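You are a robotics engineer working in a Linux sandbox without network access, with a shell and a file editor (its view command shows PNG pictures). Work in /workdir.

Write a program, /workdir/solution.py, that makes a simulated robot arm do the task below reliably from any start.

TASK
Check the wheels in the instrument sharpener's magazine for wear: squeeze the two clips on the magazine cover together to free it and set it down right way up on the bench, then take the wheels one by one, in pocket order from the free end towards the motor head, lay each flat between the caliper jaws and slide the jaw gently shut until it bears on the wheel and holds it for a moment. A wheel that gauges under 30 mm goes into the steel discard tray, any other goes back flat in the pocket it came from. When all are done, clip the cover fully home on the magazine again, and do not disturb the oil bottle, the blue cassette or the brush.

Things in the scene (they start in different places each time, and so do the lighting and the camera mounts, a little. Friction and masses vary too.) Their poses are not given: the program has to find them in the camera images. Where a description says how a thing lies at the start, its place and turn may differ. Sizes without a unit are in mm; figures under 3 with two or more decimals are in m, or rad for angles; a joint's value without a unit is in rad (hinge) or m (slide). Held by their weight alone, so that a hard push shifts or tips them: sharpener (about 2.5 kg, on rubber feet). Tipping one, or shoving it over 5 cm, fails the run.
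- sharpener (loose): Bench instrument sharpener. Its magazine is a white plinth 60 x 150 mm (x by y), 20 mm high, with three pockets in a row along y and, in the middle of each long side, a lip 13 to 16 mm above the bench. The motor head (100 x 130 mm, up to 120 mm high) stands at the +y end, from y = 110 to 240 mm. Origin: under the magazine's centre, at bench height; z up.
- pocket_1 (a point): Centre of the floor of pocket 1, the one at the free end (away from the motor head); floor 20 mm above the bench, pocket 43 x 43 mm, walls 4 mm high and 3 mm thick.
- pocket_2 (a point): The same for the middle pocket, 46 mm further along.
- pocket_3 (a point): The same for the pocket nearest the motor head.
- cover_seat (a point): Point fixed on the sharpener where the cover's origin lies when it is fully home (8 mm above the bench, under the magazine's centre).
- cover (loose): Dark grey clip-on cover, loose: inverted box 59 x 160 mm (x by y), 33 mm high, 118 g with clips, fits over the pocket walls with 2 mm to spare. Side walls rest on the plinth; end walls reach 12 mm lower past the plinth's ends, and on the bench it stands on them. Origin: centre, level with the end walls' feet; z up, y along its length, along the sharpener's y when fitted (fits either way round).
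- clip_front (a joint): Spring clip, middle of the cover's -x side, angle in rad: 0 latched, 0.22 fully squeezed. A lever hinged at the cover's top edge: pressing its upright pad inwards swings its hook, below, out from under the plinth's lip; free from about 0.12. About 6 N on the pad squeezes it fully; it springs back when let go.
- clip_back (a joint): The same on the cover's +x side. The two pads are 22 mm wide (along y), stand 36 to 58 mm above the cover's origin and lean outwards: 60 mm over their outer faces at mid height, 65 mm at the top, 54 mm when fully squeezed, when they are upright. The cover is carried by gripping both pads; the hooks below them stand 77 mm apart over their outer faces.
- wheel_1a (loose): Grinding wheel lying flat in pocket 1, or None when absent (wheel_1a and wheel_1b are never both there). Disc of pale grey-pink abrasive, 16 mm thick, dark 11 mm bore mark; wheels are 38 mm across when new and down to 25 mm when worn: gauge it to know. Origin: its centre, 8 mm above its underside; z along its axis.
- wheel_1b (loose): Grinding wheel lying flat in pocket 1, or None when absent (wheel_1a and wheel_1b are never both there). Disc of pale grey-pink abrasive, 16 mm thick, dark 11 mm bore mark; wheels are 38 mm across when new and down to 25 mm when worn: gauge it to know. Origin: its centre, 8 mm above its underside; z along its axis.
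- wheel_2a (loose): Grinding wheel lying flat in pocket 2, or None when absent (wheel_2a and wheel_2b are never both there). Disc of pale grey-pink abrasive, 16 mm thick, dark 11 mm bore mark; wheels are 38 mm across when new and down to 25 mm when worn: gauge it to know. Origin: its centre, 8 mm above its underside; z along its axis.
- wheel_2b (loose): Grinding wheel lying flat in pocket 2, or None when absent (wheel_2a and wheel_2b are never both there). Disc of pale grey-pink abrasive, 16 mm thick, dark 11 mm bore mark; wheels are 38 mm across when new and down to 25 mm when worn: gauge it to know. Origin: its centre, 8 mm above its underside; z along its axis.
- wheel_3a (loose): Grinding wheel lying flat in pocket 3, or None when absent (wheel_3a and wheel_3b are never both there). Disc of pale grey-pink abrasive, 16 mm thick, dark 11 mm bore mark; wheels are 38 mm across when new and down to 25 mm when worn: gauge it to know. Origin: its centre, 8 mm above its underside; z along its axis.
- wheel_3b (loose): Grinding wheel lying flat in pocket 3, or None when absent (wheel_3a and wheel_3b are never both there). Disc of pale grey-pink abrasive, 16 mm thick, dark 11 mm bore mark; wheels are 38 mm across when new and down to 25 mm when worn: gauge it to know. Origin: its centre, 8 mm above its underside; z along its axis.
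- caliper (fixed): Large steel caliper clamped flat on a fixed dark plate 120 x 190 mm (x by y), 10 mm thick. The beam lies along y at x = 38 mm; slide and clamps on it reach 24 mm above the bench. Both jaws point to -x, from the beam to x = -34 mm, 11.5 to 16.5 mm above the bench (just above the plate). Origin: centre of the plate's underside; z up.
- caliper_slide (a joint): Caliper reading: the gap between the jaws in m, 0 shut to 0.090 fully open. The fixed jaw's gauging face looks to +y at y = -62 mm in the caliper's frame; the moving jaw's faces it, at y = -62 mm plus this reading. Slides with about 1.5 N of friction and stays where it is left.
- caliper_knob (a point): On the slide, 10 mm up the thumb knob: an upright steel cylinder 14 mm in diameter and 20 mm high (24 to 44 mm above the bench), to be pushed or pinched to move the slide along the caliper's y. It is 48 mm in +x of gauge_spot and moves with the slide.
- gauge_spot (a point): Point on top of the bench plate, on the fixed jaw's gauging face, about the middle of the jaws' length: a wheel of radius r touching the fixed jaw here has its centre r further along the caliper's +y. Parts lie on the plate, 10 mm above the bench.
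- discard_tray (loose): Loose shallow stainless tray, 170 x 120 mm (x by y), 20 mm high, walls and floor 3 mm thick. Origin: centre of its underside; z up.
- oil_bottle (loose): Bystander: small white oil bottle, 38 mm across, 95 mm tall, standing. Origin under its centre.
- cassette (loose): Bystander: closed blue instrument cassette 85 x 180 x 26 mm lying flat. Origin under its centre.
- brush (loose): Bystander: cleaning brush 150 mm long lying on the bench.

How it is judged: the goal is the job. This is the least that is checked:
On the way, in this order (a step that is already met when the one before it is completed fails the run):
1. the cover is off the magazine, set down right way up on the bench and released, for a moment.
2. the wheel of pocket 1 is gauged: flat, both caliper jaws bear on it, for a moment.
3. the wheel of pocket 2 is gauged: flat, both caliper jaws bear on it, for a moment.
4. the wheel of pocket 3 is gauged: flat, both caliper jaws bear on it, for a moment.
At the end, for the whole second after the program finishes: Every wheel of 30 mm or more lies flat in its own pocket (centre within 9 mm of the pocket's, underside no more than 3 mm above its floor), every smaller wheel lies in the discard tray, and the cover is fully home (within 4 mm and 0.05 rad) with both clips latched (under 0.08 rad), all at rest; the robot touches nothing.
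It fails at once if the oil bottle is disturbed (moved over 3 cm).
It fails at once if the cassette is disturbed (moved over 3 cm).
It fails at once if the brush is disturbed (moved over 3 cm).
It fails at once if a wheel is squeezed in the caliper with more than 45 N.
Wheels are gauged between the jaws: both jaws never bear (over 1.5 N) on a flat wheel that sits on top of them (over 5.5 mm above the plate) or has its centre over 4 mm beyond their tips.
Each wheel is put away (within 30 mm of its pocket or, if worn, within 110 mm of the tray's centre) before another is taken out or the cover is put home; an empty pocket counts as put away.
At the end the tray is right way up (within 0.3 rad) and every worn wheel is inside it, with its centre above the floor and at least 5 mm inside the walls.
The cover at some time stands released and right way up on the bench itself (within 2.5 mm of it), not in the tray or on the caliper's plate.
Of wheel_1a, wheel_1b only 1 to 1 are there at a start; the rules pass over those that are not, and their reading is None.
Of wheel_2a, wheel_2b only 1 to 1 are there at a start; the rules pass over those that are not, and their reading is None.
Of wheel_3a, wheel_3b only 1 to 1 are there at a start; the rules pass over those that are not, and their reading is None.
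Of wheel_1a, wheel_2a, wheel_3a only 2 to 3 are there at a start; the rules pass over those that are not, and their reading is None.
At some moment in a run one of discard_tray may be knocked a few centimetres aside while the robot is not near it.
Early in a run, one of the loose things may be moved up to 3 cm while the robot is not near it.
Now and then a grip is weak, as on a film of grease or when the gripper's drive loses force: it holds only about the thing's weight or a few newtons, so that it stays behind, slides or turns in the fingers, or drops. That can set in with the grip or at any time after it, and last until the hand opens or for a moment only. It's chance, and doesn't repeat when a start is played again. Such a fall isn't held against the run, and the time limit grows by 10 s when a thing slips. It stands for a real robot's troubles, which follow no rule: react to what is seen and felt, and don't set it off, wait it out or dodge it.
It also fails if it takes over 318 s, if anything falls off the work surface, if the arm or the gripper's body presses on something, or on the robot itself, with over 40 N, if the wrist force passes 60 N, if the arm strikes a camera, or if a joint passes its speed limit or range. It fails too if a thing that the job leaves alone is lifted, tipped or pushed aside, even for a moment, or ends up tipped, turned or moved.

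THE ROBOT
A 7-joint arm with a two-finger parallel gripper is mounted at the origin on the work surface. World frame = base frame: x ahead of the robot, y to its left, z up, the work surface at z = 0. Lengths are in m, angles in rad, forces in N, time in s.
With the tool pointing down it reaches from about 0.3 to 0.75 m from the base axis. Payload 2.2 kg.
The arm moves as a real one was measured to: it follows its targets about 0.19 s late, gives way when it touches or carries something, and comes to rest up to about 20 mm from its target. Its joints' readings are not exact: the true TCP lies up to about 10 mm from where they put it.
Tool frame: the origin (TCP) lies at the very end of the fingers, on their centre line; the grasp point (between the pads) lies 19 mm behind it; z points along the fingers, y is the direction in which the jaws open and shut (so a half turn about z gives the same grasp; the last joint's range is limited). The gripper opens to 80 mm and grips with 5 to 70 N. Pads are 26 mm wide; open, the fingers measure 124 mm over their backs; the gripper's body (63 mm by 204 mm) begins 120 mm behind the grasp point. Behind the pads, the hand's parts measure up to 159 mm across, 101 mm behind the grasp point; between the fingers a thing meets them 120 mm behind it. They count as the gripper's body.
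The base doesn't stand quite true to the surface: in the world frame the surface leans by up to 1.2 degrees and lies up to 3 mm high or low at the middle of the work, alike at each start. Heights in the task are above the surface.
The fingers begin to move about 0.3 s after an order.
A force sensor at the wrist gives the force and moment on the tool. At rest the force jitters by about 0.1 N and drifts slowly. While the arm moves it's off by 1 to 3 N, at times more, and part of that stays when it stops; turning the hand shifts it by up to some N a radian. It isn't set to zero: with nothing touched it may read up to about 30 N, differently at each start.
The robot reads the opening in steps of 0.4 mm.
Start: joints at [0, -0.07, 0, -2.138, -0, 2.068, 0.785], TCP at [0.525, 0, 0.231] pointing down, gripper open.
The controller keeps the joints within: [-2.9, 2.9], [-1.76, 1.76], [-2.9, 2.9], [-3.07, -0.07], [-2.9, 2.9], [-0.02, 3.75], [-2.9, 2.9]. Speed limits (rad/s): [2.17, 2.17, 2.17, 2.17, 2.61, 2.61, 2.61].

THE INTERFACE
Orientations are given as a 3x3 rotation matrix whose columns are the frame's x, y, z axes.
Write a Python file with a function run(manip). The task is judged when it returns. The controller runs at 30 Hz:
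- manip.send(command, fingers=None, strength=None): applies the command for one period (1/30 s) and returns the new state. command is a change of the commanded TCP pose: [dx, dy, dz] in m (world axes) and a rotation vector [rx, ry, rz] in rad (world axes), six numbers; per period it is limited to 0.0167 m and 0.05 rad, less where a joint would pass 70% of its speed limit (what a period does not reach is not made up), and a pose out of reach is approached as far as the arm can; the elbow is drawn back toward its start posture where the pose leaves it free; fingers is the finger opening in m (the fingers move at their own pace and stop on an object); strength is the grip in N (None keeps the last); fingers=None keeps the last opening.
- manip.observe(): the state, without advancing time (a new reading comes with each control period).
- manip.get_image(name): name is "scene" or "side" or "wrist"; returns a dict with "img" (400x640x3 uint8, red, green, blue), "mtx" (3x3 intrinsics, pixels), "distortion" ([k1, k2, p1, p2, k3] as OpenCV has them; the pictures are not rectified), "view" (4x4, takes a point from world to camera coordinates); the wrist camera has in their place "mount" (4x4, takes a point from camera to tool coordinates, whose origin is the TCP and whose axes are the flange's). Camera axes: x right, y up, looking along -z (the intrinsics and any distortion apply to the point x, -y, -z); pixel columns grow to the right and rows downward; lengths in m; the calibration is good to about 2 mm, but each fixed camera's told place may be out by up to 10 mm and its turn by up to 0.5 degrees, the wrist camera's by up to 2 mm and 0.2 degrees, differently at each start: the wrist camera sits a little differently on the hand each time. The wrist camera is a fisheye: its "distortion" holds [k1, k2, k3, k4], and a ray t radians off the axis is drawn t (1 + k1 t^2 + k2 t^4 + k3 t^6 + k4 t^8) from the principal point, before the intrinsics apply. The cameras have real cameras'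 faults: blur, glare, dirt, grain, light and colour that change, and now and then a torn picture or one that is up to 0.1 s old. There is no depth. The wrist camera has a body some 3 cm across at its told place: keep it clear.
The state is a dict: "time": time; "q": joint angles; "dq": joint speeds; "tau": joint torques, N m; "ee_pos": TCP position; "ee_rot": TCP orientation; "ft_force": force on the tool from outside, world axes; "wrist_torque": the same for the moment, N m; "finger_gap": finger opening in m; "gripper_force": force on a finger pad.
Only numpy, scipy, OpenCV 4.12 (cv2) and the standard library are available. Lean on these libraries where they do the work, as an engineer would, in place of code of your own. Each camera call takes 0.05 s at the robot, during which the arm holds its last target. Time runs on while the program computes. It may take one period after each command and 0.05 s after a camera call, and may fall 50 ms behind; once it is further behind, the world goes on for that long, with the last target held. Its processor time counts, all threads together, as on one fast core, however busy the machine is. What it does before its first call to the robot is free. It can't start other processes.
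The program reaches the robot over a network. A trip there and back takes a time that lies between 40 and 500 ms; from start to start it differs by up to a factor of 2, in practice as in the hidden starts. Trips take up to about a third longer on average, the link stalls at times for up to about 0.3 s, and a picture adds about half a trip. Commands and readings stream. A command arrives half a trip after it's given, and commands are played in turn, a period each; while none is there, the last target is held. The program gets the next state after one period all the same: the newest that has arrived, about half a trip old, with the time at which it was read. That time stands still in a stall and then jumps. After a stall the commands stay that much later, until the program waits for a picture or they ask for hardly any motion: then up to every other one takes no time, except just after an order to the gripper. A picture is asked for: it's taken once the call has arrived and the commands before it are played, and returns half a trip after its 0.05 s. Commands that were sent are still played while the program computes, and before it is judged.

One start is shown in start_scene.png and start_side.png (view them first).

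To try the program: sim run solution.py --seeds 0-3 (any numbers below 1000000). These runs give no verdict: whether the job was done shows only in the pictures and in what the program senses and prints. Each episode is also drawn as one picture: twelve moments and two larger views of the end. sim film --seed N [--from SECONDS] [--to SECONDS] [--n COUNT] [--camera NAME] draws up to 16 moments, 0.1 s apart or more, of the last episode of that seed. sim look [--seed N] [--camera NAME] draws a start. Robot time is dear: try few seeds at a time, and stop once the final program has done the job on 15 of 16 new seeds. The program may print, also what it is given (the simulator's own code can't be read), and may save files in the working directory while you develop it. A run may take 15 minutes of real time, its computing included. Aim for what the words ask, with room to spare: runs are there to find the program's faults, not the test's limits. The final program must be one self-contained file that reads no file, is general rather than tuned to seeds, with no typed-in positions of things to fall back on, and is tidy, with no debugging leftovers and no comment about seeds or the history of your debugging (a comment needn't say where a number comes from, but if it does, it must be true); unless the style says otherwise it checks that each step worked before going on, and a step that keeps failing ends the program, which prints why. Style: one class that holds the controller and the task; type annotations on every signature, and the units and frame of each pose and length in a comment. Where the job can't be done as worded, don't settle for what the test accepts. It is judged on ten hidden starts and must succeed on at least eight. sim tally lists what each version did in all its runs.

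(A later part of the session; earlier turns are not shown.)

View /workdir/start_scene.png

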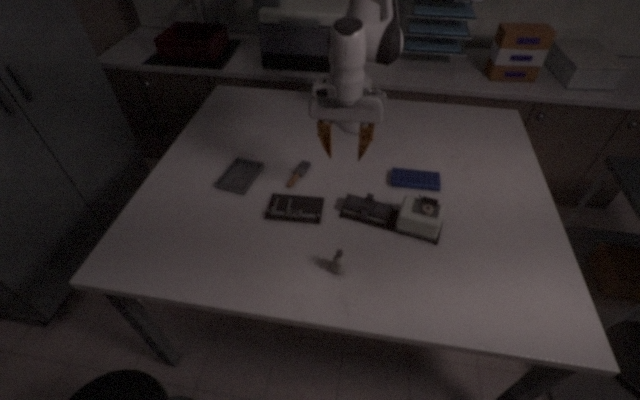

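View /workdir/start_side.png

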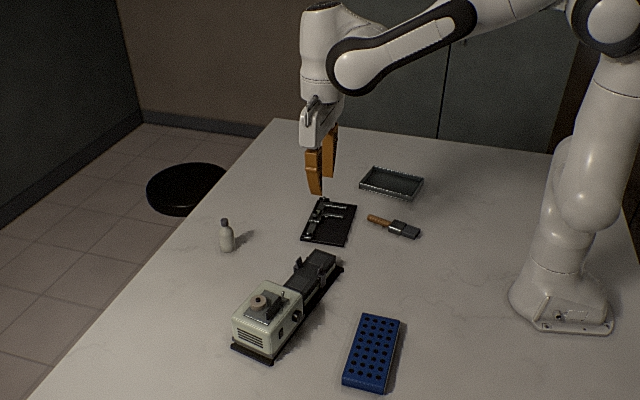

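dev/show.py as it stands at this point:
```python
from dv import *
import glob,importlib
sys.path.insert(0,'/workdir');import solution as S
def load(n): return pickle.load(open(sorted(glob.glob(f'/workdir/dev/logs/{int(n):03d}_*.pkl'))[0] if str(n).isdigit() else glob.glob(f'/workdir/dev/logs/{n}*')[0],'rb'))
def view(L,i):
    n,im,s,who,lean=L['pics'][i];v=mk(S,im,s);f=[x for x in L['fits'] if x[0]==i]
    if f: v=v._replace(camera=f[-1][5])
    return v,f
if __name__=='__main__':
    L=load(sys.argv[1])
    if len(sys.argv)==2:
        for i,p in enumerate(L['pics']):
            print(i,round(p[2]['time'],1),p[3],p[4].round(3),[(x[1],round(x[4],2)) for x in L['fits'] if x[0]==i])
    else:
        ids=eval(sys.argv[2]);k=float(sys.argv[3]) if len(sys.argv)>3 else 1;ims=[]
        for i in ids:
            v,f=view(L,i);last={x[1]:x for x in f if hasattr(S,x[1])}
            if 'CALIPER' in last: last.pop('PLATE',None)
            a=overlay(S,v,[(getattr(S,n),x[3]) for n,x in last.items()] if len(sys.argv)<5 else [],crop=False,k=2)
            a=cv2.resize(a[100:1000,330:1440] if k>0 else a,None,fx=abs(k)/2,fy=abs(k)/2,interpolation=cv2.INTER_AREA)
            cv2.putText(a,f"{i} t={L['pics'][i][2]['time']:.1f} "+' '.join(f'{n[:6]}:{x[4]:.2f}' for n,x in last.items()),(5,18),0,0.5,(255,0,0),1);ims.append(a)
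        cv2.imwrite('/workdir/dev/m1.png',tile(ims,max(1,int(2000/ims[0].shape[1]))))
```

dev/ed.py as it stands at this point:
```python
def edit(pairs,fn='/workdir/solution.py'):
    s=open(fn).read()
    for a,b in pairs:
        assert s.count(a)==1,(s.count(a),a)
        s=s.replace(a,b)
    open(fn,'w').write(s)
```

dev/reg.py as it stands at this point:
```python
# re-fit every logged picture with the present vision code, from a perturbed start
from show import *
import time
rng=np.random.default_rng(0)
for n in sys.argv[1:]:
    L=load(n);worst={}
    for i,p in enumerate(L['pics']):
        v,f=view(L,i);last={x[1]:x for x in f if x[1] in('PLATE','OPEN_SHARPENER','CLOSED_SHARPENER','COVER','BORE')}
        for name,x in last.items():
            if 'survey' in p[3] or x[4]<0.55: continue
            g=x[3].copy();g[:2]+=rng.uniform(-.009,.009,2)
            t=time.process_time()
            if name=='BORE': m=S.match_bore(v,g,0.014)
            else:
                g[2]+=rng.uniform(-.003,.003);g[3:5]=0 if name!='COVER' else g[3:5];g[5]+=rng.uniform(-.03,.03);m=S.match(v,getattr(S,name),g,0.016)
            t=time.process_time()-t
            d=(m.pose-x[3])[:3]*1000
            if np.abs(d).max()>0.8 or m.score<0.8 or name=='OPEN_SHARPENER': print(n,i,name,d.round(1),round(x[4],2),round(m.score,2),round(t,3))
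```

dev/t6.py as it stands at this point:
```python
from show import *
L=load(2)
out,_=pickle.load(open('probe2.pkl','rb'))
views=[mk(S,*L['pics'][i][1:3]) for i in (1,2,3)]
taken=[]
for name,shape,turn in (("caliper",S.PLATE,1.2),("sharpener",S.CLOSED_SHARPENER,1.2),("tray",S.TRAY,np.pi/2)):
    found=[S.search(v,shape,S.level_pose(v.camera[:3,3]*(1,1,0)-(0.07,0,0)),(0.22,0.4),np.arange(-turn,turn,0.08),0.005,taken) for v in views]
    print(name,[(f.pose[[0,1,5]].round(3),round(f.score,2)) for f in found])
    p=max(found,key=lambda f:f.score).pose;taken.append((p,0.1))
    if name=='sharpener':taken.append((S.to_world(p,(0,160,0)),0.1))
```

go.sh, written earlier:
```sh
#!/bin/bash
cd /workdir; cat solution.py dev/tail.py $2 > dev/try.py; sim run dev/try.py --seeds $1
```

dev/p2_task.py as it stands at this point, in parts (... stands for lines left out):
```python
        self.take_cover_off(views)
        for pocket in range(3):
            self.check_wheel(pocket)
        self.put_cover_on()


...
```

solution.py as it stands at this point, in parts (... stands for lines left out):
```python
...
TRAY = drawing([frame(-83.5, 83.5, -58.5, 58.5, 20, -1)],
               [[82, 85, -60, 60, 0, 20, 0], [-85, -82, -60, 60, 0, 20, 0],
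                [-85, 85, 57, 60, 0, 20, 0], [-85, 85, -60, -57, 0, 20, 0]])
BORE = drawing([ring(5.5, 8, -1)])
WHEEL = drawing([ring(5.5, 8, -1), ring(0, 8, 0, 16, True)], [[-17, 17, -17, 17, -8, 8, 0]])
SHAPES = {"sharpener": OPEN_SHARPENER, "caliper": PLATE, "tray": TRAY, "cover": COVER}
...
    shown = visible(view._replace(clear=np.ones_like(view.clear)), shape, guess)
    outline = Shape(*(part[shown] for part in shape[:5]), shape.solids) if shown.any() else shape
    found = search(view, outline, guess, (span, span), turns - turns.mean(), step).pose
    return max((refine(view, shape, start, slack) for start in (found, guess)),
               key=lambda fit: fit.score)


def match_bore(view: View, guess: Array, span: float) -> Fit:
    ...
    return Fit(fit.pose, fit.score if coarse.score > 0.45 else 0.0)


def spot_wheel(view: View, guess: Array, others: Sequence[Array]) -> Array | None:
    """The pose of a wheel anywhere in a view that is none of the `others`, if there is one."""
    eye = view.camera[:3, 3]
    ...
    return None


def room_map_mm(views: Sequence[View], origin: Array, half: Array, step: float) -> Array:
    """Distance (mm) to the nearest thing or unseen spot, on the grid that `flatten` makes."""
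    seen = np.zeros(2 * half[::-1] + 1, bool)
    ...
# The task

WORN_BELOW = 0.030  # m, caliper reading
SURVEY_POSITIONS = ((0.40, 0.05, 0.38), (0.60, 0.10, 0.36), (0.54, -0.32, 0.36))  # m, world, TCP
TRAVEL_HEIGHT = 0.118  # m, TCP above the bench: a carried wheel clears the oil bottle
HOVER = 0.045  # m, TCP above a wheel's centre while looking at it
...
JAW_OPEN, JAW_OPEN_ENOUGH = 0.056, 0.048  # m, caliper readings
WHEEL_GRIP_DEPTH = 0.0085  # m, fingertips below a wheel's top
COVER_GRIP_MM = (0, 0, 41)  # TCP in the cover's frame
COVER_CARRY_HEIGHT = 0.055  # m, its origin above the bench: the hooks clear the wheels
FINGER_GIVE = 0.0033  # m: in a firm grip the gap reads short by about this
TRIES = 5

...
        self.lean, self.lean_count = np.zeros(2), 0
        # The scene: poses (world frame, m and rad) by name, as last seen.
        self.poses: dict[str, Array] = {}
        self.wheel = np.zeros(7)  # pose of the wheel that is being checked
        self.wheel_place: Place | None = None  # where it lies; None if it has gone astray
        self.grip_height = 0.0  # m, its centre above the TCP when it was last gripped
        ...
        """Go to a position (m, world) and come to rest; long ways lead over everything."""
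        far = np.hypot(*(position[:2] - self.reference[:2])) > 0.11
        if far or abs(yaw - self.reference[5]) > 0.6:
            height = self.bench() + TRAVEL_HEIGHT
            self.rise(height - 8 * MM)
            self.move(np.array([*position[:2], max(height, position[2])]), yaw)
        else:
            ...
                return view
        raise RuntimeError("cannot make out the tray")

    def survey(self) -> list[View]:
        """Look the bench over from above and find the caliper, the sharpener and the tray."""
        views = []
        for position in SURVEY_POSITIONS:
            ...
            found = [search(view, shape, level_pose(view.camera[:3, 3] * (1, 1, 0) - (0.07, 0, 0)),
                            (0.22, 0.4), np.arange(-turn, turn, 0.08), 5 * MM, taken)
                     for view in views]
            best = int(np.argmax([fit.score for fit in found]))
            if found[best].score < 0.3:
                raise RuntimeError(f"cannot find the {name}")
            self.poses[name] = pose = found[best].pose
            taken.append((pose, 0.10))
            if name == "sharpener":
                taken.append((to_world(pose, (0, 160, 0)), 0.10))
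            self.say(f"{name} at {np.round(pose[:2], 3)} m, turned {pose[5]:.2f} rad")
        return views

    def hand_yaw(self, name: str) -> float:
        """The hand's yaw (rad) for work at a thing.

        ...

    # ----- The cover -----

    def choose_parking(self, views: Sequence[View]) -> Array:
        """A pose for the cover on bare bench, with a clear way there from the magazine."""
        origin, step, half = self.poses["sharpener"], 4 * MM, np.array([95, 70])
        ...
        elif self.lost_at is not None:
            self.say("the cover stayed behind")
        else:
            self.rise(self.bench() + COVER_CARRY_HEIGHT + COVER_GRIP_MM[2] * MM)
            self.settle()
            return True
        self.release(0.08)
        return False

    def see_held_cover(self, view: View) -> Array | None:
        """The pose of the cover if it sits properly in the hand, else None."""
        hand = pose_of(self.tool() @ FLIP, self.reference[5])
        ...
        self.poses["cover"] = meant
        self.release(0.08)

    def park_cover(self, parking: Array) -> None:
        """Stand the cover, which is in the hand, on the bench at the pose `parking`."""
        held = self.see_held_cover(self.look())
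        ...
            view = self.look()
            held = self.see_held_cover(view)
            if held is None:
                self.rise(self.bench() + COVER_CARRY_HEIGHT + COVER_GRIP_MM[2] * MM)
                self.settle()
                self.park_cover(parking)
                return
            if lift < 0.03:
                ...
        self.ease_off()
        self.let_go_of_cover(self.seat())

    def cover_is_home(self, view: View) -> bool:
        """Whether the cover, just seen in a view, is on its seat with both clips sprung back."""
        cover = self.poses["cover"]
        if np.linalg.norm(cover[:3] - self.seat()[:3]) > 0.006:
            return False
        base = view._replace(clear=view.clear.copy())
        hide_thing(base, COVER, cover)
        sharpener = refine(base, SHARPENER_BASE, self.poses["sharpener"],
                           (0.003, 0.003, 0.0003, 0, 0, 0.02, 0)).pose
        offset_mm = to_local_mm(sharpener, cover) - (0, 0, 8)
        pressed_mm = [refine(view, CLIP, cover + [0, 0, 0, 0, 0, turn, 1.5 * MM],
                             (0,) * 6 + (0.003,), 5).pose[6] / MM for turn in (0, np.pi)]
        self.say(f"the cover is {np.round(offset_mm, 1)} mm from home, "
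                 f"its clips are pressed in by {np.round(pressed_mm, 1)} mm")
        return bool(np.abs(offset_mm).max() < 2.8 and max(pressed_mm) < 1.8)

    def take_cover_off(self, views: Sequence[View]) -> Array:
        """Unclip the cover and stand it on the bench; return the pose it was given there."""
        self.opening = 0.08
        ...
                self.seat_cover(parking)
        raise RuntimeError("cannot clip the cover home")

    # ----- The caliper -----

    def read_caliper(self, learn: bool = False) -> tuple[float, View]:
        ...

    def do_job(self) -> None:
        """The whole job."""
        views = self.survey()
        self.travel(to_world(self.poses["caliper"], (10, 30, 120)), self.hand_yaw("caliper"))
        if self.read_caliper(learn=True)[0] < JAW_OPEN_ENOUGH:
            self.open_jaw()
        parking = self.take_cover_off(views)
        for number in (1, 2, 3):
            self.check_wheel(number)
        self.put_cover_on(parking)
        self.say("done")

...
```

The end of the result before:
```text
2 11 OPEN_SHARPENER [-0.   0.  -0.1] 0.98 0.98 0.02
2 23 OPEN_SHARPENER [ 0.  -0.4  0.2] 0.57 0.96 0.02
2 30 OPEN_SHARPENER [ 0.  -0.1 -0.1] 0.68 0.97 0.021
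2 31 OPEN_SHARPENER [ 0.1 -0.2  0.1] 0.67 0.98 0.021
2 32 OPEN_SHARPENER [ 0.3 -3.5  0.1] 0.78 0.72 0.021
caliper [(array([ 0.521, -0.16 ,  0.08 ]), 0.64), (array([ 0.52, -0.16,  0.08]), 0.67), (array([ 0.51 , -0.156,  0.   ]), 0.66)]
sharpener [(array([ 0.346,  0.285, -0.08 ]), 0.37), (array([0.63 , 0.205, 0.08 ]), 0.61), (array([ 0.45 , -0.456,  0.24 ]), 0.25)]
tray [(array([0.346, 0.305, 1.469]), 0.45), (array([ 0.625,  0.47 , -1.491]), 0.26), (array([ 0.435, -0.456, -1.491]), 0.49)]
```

```bash
cd /workdir/dev; cat > t7.py <<'E'
from show import *
L=load(2)
v,f=view(L,32);g=f[0][3].copy();ims=[]
for dy in (0,-0.0035):
    p=g.copy();p[1]+=dy;m=S.refine(v,S.OPEN_SHARPENER,p,S.LEVEL);print(m)
    ims.append(overlay(S,v,[(S.OPEN_SHARPENER,m.pose)],crop=False,k=3)[550:1480,950:1650])
cv2.imwrite('m1.png',tile(ims,2))
out,_=pickle.load(open('probe2.pkl','rb'))
ims=[]
for v in [mk(S,*L['pics'][i][1:3]) for i in (1,2,3)]+[mk(S,*out[i][1:]) for i in (0,1,11)]:
    c=cv2.GaussianBlur(v.colour,(0,0),2).astype(np.float32)+5;r=c[...,2]/c[...,0];r/=np.median(r[v.clear>0])
    a=v.colour[...,::-1].copy();a[r>1.3]=(0,255,255);a[r>1.6]=(0,0,255);a[r>2]=(255,0,255);ims.append(cv2.resize(a,None,fx=.7,fy=.7))
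cv2.imwrite('m2.png',tile(ims,3))
E
python3 t7.py
```

View /workdir/dev/m1.png

View /workdir/dev/m2.png

```text
Fit(pose=array([ 0.6347,  0.2119,  0.003 , -0.0002, -0.0028,  0.0771,  0.    ]), score=0.9279248288864409)
Fit(pose=array([ 0.6349,  0.2093,  0.0028,  0.0004, -0.0026,  0.0767,  0.    ]), score=0.7159805372276284)
```

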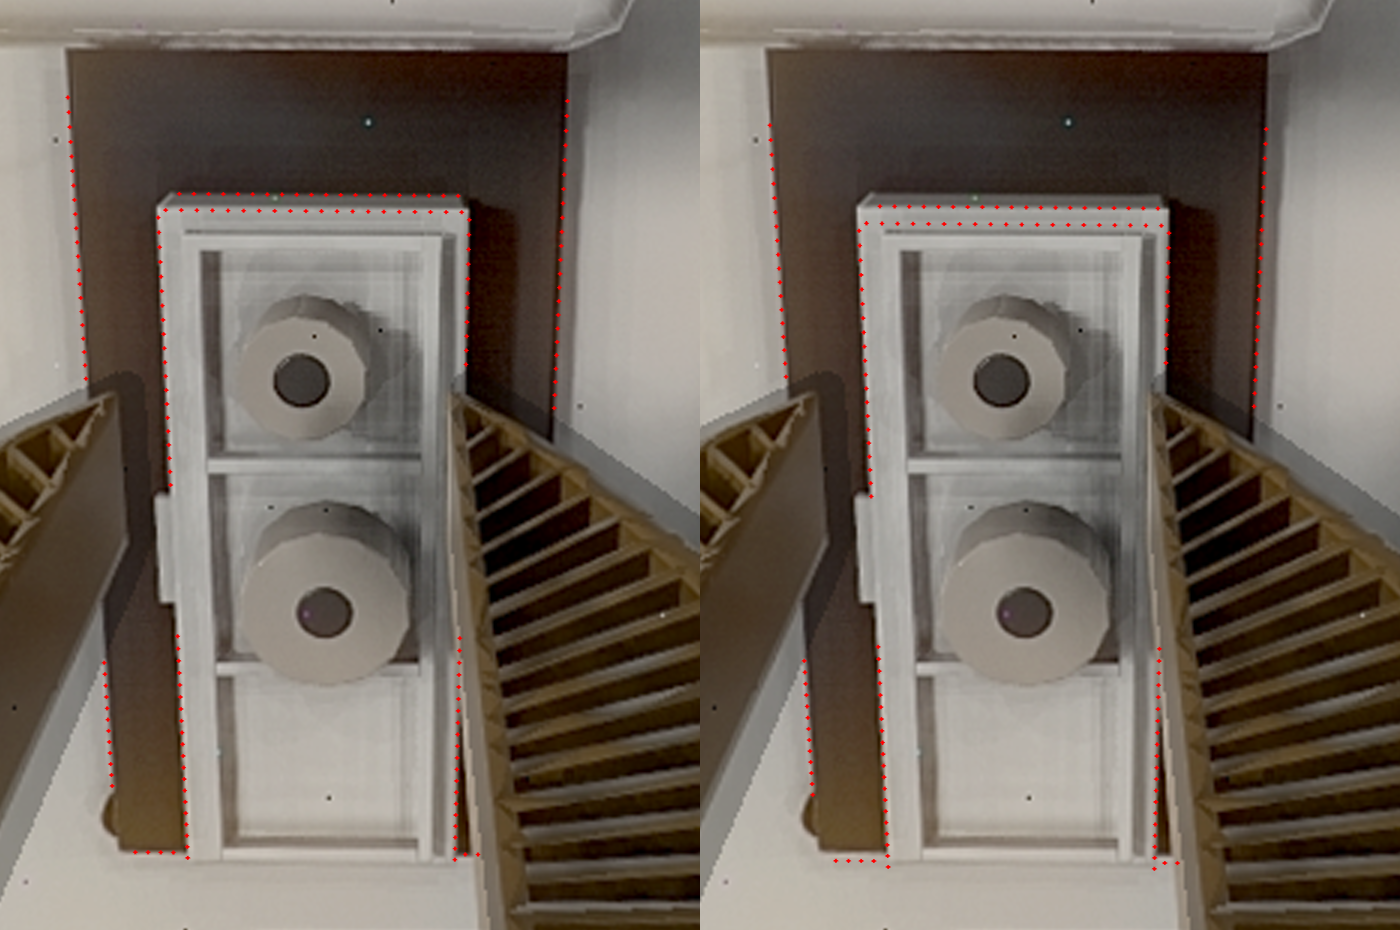

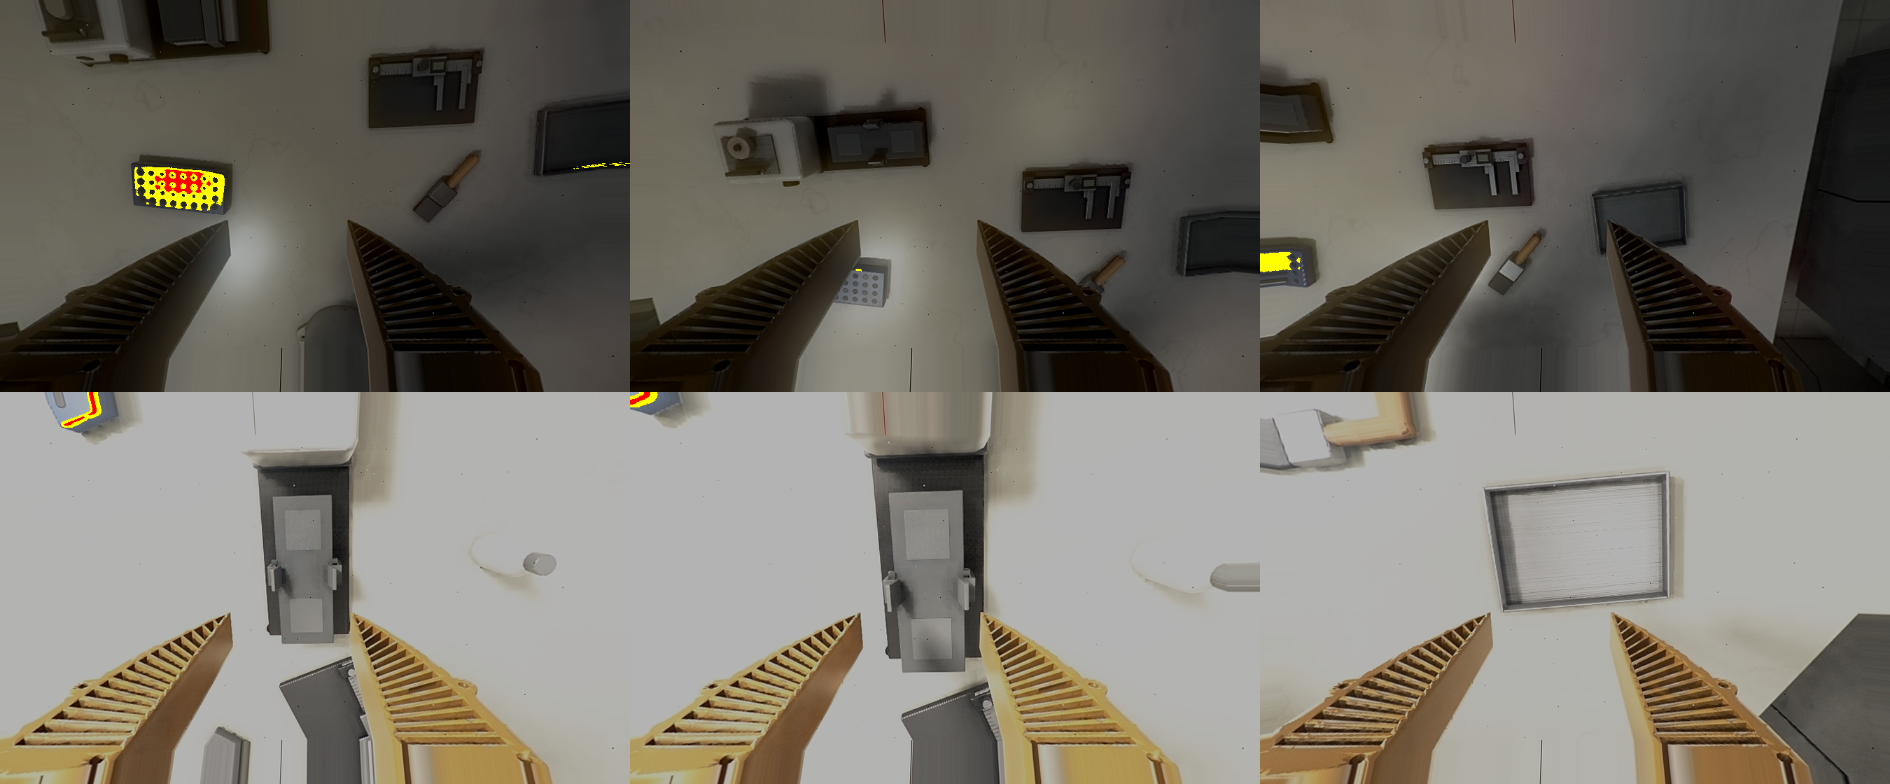

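```bash
cd /workdir/dev; python3 - <<'E'
from ed import edit
edit([
('''    return max((refine(view, shape, start, slack) for start in (found, guess)),
               key=lambda fit: fit.score)
''','''    # Where edges run close together, the grid may have paired them wrongly.
    starts = [found] + [found + side * step * np.eye(7)[axis] for side in (-1, 1) for axis in (0, 1)]
    return max((refine(view, shape, start, slack) for start in starts), key=lambda fit: fit.score)
'''),
('BORE = drawing(','CASSETTE = drawing([frame(-90, 90, -42.5, 42.5, 26, -1)])\nBORE = drawing('),
('''            best = int(np.argmax([fit.score for fit in found]))
            if found[best].score < 0.3:
                raise RuntimeError(f"cannot find the {name}")
            self.poses[name] = pose = found[best].pose
''','''            # The cassette's outline is the only one that could pass for another's.
            found = [fit for fit, view in zip(found, views) if fit.score > max(0.3, search(
                view, CASSETTE, fit.pose, (0.03, 0.03), (-0.08, 0, 0.08), 5 * MM).score
                if name == "tray" else 0)]
            if not found:
                raise RuntimeError(f"cannot find the {name}")
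            self.poses[name] = pose = max(found, key=lambda fit: fit.score).pose
'''),
('(0.54, -0.32, 0.36)','(0.48, -0.37, 0.36)'),
('''        if self.read_caliper(learn=True)[0] < JAW_OPEN_ENOUGH:''','''        self.locate("caliper", span=0.035, learn=True)
        if self.read_caliper()[0] < JAW_OPEN_ENOUGH:'''),
])
edit([('''            # The cassette's outline is the only one that could pass for another's.
            found = [fit for fit, view in zip(found, views) if fit.score > max(0.3, search(
                view, CASSETTE, fit.pose, (0.03, 0.03), (-0.08, 0, 0.08), 5 * MM).score
                if name == "tray" else 0)]
''','''            found = [fit for fit, view in zip(found, views)
                     if fit.score > 0.3 and not (name == "tray" and is_cassette(view, fit))]
'''),
('''def spot_wheel(''','''def is_cassette(view: View, tray: Fit) -> bool:
    """Whether what passed for the tray in a view matches the cassette's outline better."""
    cassette = search(view, CASSETTE, tray.pose, (0.03, 0.03), (-0.08, 0, 0.08), 5 * MM)
    return cassette.score > tray.score


def spot_wheel(''')])
E
python3 reg.py 2; cat >> t6.py <<'E'
print([(f.score,S.search(v,S.CASSETTE,f.pose,(0.03,0.03),(-0.08,0,0.08),0.005).score) for f,v in zip(found,views)])
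E
python3 t6.py; cd ..; dev/go.sh 2
```

```text
2 11 OPEN_SHARPENER [-0.   0.  -0.1] 0.98 0.98 0.038
2 23 OPEN_SHARPENER [ 0.  -0.4  0.2] 0.57 0.96 0.038
2 30 OPEN_SHARPENER [ 0.  -0.1 -0.1] 0.68 0.97 0.04
2 31 OPEN_SHARPENER [ 0.1 -0.2  0.1] 0.67 0.98 0.039
2 32 OPEN_SHARPENER [ 0.1 -0.9  0.3] 0.78 0.93 0.038
caliper [(array([ 0.521, -0.16 ,  0.08 ]), 0.64), (array([ 0.52, -0.16,  0.08]), 0.67), (array([ 0.51 , -0.156,  0.   ]), 0.66)]
sharpener [(array([ 0.346,  0.285, -0.08 ]), 0.37), (array([0.63 , 0.205, 0.08 ]), 0.61), (array([ 0.45 , -0.456,  0.24 ]), 0.25)]
tray [(array([0.346, 0.305, 1.469]), 0.45), (array([ 0.625,  0.47 , -1.491]), 0.26), (array([ 0.435, -0.456, -1.491]), 0.49)]
[(0.44548050729851973, 0.5572646747935902), (0.261345070286801, 0.349023082039573), (0.49485056023848684, 0.41529330340298737)]
seed 2: ran (24.31 s, 1.16 s of it while the program computed)
  peaks (forces smoothed over 0.04 s; joint_speed as a share of its limit): {'wrist_N': 8.19, 'joint_speed': 0.51}
  printed:
      7.3 s  caliper at [ 0.446 -0.06 ] m, turned 0.16 rad
      7.3 s  sharpener at [0.62  0.029] m, turned -0.16 rad
      7.3 s  tray at [ 0.534 -0.367] m, turned 0.03 rad
     22.7 s  stopped: there is no room on the bench for the cover
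    log dev/logs/003_279f.pkl
seed 2 drawn, picture: /workdir/pics/film_6_2.png
1 run
```

```bash
cd /workdir/dev; python3 show.py 3; cat > t8.py <<'E'
from show import *
L=load(sys.argv[1]);views=[mk(S,*L['pics'][i][1:3]) for i in (1,2,3)]
o=[x for x in L['fits'] if x[1]=='CLOSED_SHARPENER'][-1][3].copy();o[3:5]=0
r=S.room_map_mm(views,o,np.array([95,70]),0.004)
ims=[overlay(S,v,[],crop=False,k=1) for v in views]
a=cv2.applyColorMap(np.uint8(np.clip(r,0,60)*4),cv2.COLORMAP_JET);a[r==0]=0;a=cv2.resize(a[::-1],None,fx=4,fy=4,interpolation=cv2.INTER_NEAREST)[:560];b=ims[0]*0;b[:,:a.shape[1]]=a
cv2.imwrite('m1.png',tile(ims+[b],2))
E
python3 t8.py 3
```

View /workdir/dev/m1.png

```text
0 0.1 _init<run<run<main [0. 0.] []
1 2.3 survey<do_job<run<run [0. 0.] []
2 4.3 survey<do_job<run<run [0. 0.] []
3 7.0 survey<do_job<run<run [0. 0.] []
4 7.2 survey<do_job<run<run [0. 0.] []
5 7.3 survey<do_job<run<run [0. 0.] []
6 10.5 locate<do_job<run<run [0. 0.] [('PLATE', 0.87), ('PLATE', 0.87), ('PLATE', 0.87), ('PLATE', 0.87), ('PLATE', 0.87), ('PLATE', 0.87), ('PLATE', 0.87), ('PLATE', 0.87), ('PLATE', 0.87), ('PLATE', 0.87), ('PLATE', 0.87)]
7 10.8 locate<read_caliper<do_job<run [-0.017  0.011] []
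8 10.9 locate<read_caliper<do_job<run [-0.017  0.011] [('PLATE', 0.9), ('PLATE', 0.9), ('PLATE', 0.9), ('PLATE', 0.9), ('PLATE', 0.9), ('CALIPER', 0.98)]
9 12.7 locate<read_caliper<pinch_knob<open_jaw [-0.017  0.011] [('PLATE', 0.99), ('PLATE', 0.99), ('PLATE', 0.99), ('PLATE', 0.99), ('PLATE', 0.99), ('PLATE', 0.99), ('PLATE', 0.97), ('PLATE', 0.97), ('PLATE', 0.97), ('PLATE', 0.97), ('PLATE', 0.97), ('CALIPER', 0.93)]
10 18.3 locate<read_caliper<open_jaw<do_job [-0.014  0.012] [('PLATE', 0.91), ('PLATE', 0.91), ('PLATE', 0.91), ('PLATE', 0.91), ('PLATE', 0.29), ('CALIPER', 0.89)]
11 22.7 locate<take_cover_off<do_job<run [-0.014  0.012] [('CLOSED_SHARPENER', 0.88), ('CLOSED_SHARPENER', 0.88), ('CLOSED_SHARPENER', 0.88), ('CLOSED_SHARPENER', 0.88), ('CLOSED_SHARPENER', 0.88), ('CLOSED_SHARPENER', 0.88), ('CLOSED_SHARPENER', 0.88), ('CLOSED_SHARPENER', 0.88), ('CLOSED_SHARPENER', 0.88), ('CLOSED_SHARPENER', 0.88), ('CLOSED_SHARPENER', 0.88)]
```

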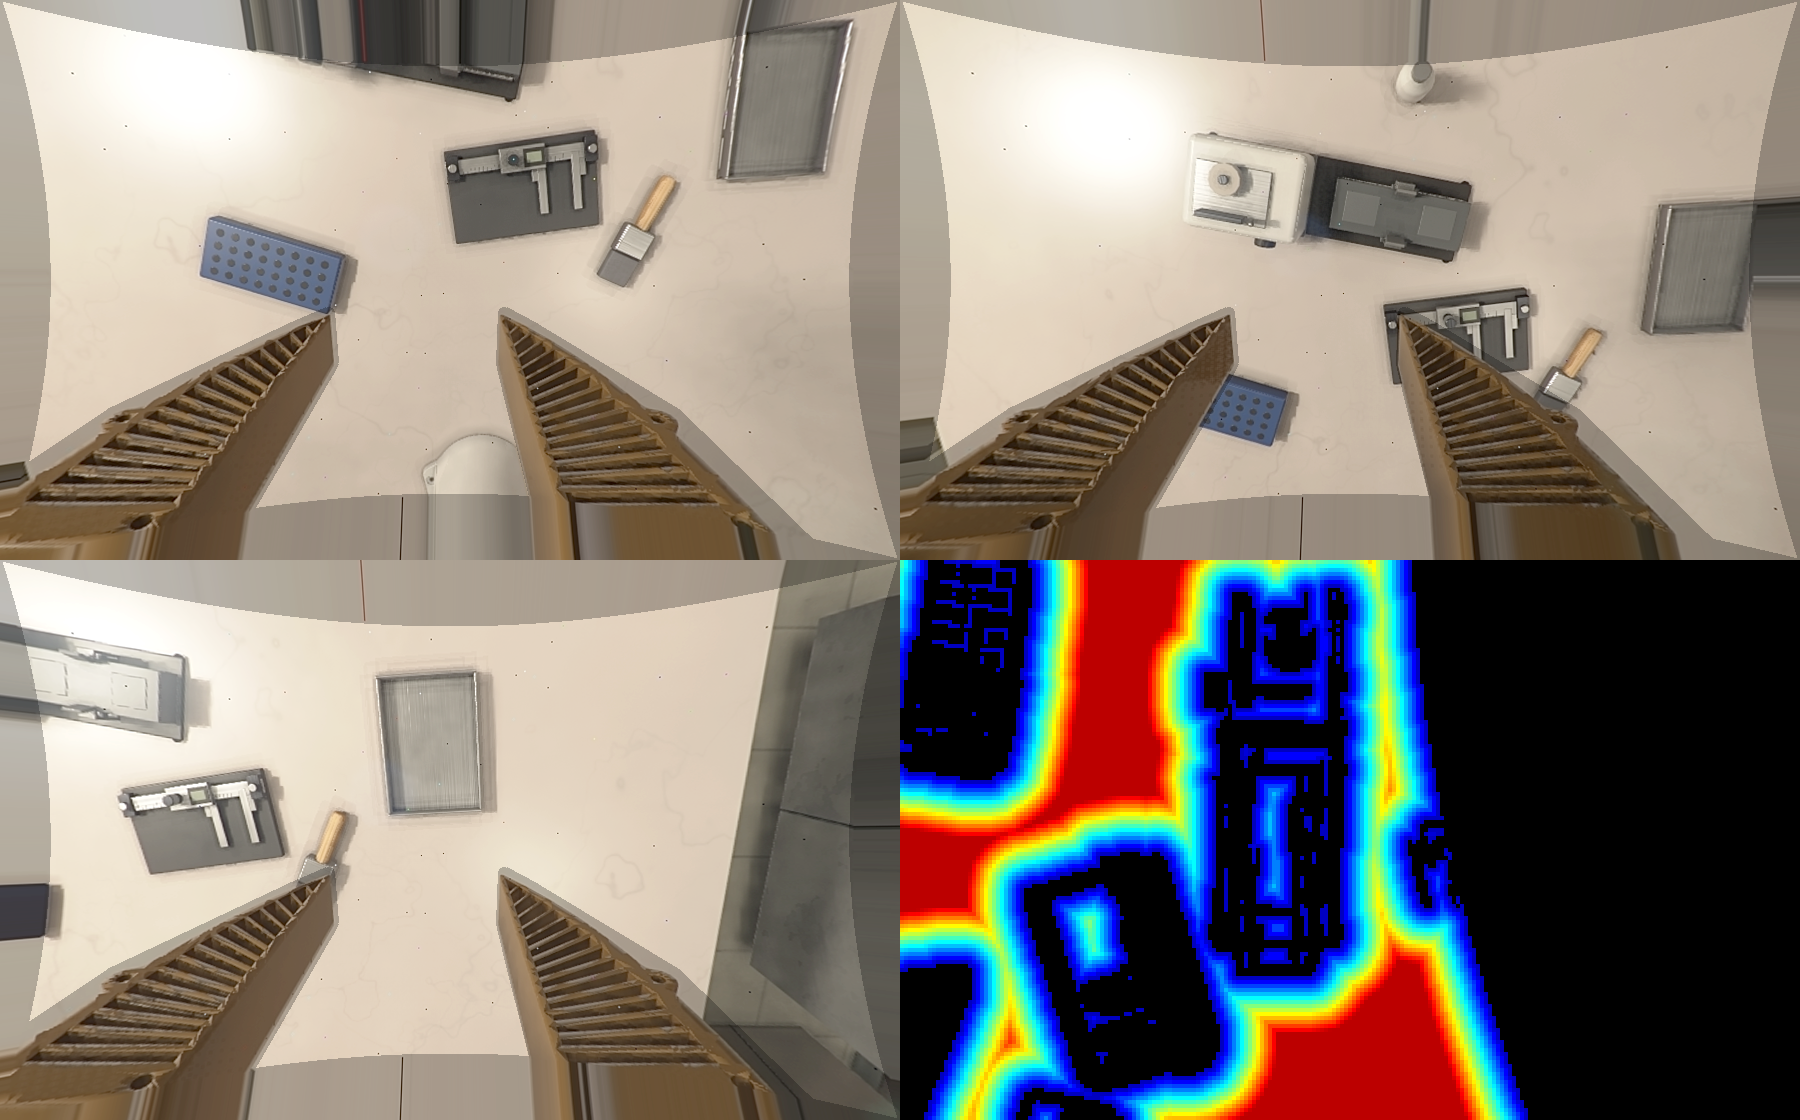

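```bash
cd /workdir/dev; python3 - <<'E'
from ed import edit
s=open('/workdir/solution.py').read()
def between(a,b): i=s.index(a);return s[i:s.index(b,i)]
edit([
(between('def room_map_mm(','\n\n# ------'),'''def map_unknown(views: Sequence[View], things: Sequence[tuple[Shape, Array]], origin: Array,
                half: Array, step: float) -> Array:
    """Which cells of the grid that `flatten` makes are unseen or bear more than the posed shapes."""
    seen = np.zeros(2 * half[::-1] + 1, bool)
    marked = seen.copy()
    for view in views:
        seen |= cv2.erode(flatten(view, view.clear, origin, 0, half, step), np.ones((5, 5))) > 0
        smooth = np.log(cv2.GaussianBlur(view.colour, (0, 0), 1.6).astype(np.float32) + 20)
        rest = view._replace(clear=view.clear.copy())
        for shape, pose in things:
            hide_thing(rest, shape, pose)
        # An edge may be that of a thing's top: the white bottle can show by its cap alone.
        for z in (0, 0.045, 0.09):
            flat = flatten(view, smooth, origin, z, half, step)
            edges = cv2.morphologyEx(flat, cv2.MORPH_GRADIENT, np.ones((3, 3))).max(2) > 0.2
            shown = cv2.erode(flatten(view, rest.clear, origin, z, half, step), np.ones((11, 11)))
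            marked |= edges & (shown > 0)
    return marked | ~seen


def plan_parking(views: Sequence[View], poses: dict[str, Array]) -> tuple[Array, bool]:
    """A pose for the cover on bare bench, and whether only low things lie on the way there."""
    origin, step, half = poses["sharpener"], 4 * MM, np.array([105, 105])
    things = [(CLOSED_SHARPENER, origin), (PLATE, poses["caliper"]), (TRAY, poses["tray"])]
    cells = np.dstack(np.meshgrid(*(np.arange(-n, n + 1) for n in half)))
    x, y = np.moveaxis(cells * step, 2, 0)
    places = apply(matrix(origin), np.dstack([x, y, np.zeros_like(x)]))
    # The open fingers need room beside the motor head.
    tall = map_unknown(views, things, origin, half, step)
    tall |= (np.abs(x) < 0.095) & (0.105 < y) & (y < 0.25)
    taken = tall | np.isfinite(height_under(things, places.reshape(-1, 3))).reshape(x.shape)
    outline = np.ones((round(0.164 / step), round(0.092 / step)))
    room, way_room = (cv2.erode(cv2.distanceTransform(np.uint8(~blocked), cv2.DIST_L2, 5), outline)
                      * step for blocked in (taken, tall))
    way = (np.linspace(0.1, 1, 10).reshape(-1, 1, 1, 1) * cells).round().astype(int) + half
    low_way = way_room[way[..., 1], way[..., 0]].min(0) > 0.008
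    radius, distance = np.linalg.norm(places[..., :2], axis=2), np.hypot(x, y)
    merit = np.minimum(room, 0.04) + 0.03 * low_way - 0.07 * distance
    merit[(room < 0.012) | (radius < 0.34) | (radius > 0.70) | (distance > 0.34)] = -np.inf
    best = np.unravel_index(np.argmax(merit), merit.shape)
    if np.isinf(merit[best]):
        raise RuntimeError("there is no room on the bench for the cover")
    return level_pose(places[best], origin[5]), bool(low_way[best])
'''),
(between('    def choose_parking(','    def seat('),''),
('''COVER_CARRY_HEIGHT = 0.055  # m, its origin above the bench: the hooks clear the wheels
''','''# Heights (m) of the carried cover's origin: over the wheels and the knob, and over everything.
COVER_LOW, COVER_HIGH = 0.058, 0.135
'''),
('''        self.wheel = np.zeros(7)''','''        self.parking = np.zeros(7)  # pose for the cover while it is off
        self.carry_height = COVER_HIGH  # m, the cover's origin above the bench on its way there
        self.wheel = np.zeros(7)'''),
('''    def survey(self) -> list[View]:
        """Look the bench over from above and find the caliper, the sharpener and the tray."""''',
'''    def survey(self) -> None:
        """Look the bench over; find the caliper, the sharpener, the tray and room for the cover."""'''),
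('''        return views

''','''        self.parking, low_way = plan_parking(views, self.poses)
        self.carry_height = COVER_LOW if low_way else COVER_HIGH

'''),
('''            self.rise(self.bench() + COVER_CARRY_HEIGHT + COVER_GRIP_MM[2] * MM)
            self.settle()
            return True
''','''            self.lift_cover()
            return True
'''),
('''    def see_held_cover(''','''    def lift_cover(self) -> None:
        """Raise the cover, which is in the hand, to the height at which it is carried."""
        self.rise(self.bench() + self.carry_height + COVER_GRIP_MM[2] * MM)
        self.settle()

    def see_held_cover('''),
(between('    def park_cover(','    def cover_is_home'),'''    def park_cover(self) -> None:
        """Stand the cover, which is in the hand, on the bench."""
        held = self.see_held_cover(self.look())
        if held is not None:
            centred = self.tool()
            self.carry_cover(held, self.parking + [0, 0, self.carry_height, 0, 0, 0, 0])
            # The fingers centre the cover, so what it seems off centre is the camera's error.
            self.mount[1, 3] -= apply(np.linalg.inv(centred), held[:3])[1]
            self.move(self.reference[:3] - (self.carry_height - 0.018) * UP)
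        elif self.lost_at is None:
            self.say("the cover has shifted in the fingers")
            self.rise(self.tcp()[2] + 0.02)
            self.move(np.array([*self.parking[:2], self.reference[2]]), self.hand_yaw("sharpener"),
                      speed=0.1)
        if self.lost_at is None:
            self.settle(3 * MM)
            self.feel(np.array([*self.reference[:2], self.parking[2] + 0.027]), 0.02, 3.5)
            self.ease_off()
        self.let_go_of_cover(self.parking)

    def seat_cover(self) -> None:
        """Lower the cover, which is in the hand, over the magazine and let its clips go."""
        for lift in (self.carry_height - 0.008, 0.020, 0.019, 0.019, 0.019):
            view = self.look()
            held = self.see_held_cover(view)
            if held is None:
                self.lift_cover()
                self.park_cover()
                return
            if lift < 0.03:
                self.poses["sharpener"] = self.see_base(view, held)
                ends = to_local_mm(self.seat(), to_world(held, [(0, -80, 0), (0, 80, 0)]))
                self.say(f"DBG ends {np.round(ends, 1).tolist()}")
                if (np.abs(ends[:, 0]).max() < 0.8 and abs(ends[:, 1].sum()) < 1.6
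                        and ends[:, 2].max() < 25):
                    break
            self.carry_cover(held, self.seat(lift))
            self.settle(0.8 * MM)
        self.feel(self.reference[:3] - 0.028 * UP, 0.016, 4)
        self.ease_off()
        self.let_go_of_cover(self.seat())

    def see_base(self, view: View, cover: Array) -> Array:
        """The sharpener's pose by what a view shows of it past the cover, which is at a pose."""
        rest = view._replace(clear=view.clear.copy())
        hide_thing(rest, COVER, cover)
        fit = match(rest, SHARPENER_BASE, self.poses["sharpener"], 0.01,
                    (0.003, 0.003, 0.0003, 0, 0, 0.02, 0))
        return fit.pose if fit.score > GOOD_FIT else self.poses["sharpener"]

'''),
('''        base = view._replace(clear=view.clear.copy())
        hide_thing(base, COVER, cover)
        sharpener = refine(base, SHARPENER_BASE, self.poses["sharpener"],
                           (0.003, 0.003, 0.0003, 0, 0, 0.02, 0)).pose
        offset_mm = to_local_mm(sharpener, cover) - (0, 0, 8)
''','''        offset_mm = to_local_mm(self.see_base(view, cover), cover) - (0, 0, 8)
'''),
(between('    def take_cover_off(','    # ----- The caliper'),'''    def take_cover_off(self) -> None:
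        """Unclip the cover and stand it on the bench."""
        self.opening = 0.08
        self.travel(to_world(self.poses["sharpener"], (0, -10, 120)), self.hand_yaw("sharpener"))
        self.locate("sharpener", CLOSED_SHARPENER, 0.04, learn=True)
        self.poses["cover"], self.parking[2] = self.seat(), self.bench()
        for _ in range(TRIES + 1):
            self.find_cover()
            offset = self.poses["cover"] - self.parking
            if (np.hypot(*offset[:2]) < 0.02 and abs(offset[2]) < 0.011
                    and np.hypot(*offset[3:5]) < 0.06):
                self.say("the cover stands on the bench")
                return
            if self.grip_cover():
                self.park_cover()
        raise RuntimeError("cannot get the cover off the magazine and onto the bench")

    def put_cover_on(self) -> None:
        """Clip the cover home on the magazine."""
        for _ in range(TRIES + 1):
            if self.cover_is_home(self.find_cover()):
                return
            if self.grip_cover():
                self.seat_cover()
        raise RuntimeError("cannot clip the cover home")

'''),
('views = self.survey()','self.survey()'),
('parking = self.take_cover_off(views)','self.take_cover_off()'),
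('self.put_cover_on(parking)','self.put_cover_on()'),
('''            height = self.bench() + TRAVEL_HEIGHT
''','''            way = np.linspace(self.reference[:2], position[:2], 30)
            head = to_world(self.poses["sharpener"], (0, 180, 0))[:2]
            over_head = np.linalg.norm(way - head, axis=1).min() < 0.125
            height = self.bench() + TRAVEL_HEIGHT + 0.045 * over_head
'''),
])
E
cat > t8.py <<'E'
from show import *
import time
ims=[]
for n in sys.argv[1:]:
    L=load(n);ids=[i for i,p in enumerate(L['pics']) if p[3].startswith('survey')]
    ids=[i for i in ids if i+1 not in ids or np.linalg.norm(L['pics'][i][2]['ee_pos']-L['pics'][i+1][2]['ee_pos'])>0.05]
    views=[mk(S,*L['pics'][i][1:3]) for i in ids];taken=[];P={}
    for name,shape,turn in (("caliper",S.PLATE,1.2),("sharpener",S.CLOSED_SHARPENER,1.2),("tray",S.TRAY,np.pi/2)):
        found=[S.search(v,shape,S.level_pose(v.camera[:3,3]*(1,1,0)-(0.07,0,0)),(0.22,0.4),np.arange(-turn,turn,0.08),0.005,taken) for v in views]
        print(n,name,[(f.pose[[0,1,5]].round(2).tolist(),round(f.score,2)) for f in found])
        found=[f for f,v in zip(found,views) if not(name=='tray' and S.is_cassette(v,f))]
        P[name]=p=max(found,key=lambda f:f.score).pose;taken.append((p,0.1))
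        if name=='sharpener':taken.append((S.to_world(p,(0,160,0)),0.1))
    t=time.process_time();pk,low=S.plan_parking(views,P);print(pk,low,S.to_local_mm(P['sharpener'],pk),time.process_time()-t)
    o=P['sharpener'];h=np.array([105,105]);u=S.map_unknown(views,[(S.CLOSED_SHARPENER,o),(S.PLATE,P['caliper']),(S.TRAY,P['tray'])],o,h,0.004)
    a=np.zeros((211,211,3),np.uint8)
    for v in (views[0],views[2],views[1]):
        c=S.flatten(v,v.clear,o,0,h,0.004)>0;f=S.flatten(v,v.colour[...,::-1].copy(),o,0,h,0.004).astype(float);a[c]=np.clip(f*200/np.median(f[c]),0,255)[c]
    a[u]=a[u]*0.6+(0,0,100);x,y,_=S.to_local_mm(o,pk)/4+105;cv2.rectangle(a,(int(x-11),int(y-20)),(int(x+11),int(y+20)),(0,160,0) if low else (255,0,0),1)
    ims.append(cv2.resize(a[::-1],None,fx=2.3,fy=2.3,interpolation=cv2.INTER_NEAREST))
cv2.imwrite('m1.png',tile(ims,min(4,len(ims))))
E
python3 t8.py 2 3
```

View /workdir/dev/m1.png

```text
2 caliper [([0.52, -0.16, 0.08], 0.64), ([0.52, -0.16, 0.08], 0.67), ([0.51, -0.16, 0.0], 0.66)]
2 sharpener [([0.35, 0.29, -0.08], 0.37), ([0.63, 0.21, 0.08], 0.61), ([0.45, -0.46, 0.24], 0.25)]
2 tray [([0.35, 0.31, 1.47], 0.45), ([0.63, 0.47, -1.49], 0.26), ([0.43, -0.46, -1.49], 0.49)]
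[0.5146 0.1959 0.     0.     0.     0.08   0.    ] True [-116.   -0.    0.] 0.07890612100000016
3 caliper [([0.45, -0.06, 0.16], 0.69), ([0.45, -0.06, 0.08], 0.5), ([0.43, -0.06, 0.16], 0.61)]
3 sharpener [([0.34, 0.26, -0.32], 0.39), ([0.62, 0.03, -0.16], 0.61), ([0.6, -0.01, -0.16], 0.41)]
3 tray [([0.33, 0.25, 1.23], 0.39), ([0.54, -0.27, 0.11], 0.22), ([0.53, -0.37, 0.03], 0.5)]
[ 0.6672 -0.2051  0.      0.      0.     -0.16    0.    ] False [  84. -224.    0.] 0.09137549300000014
```

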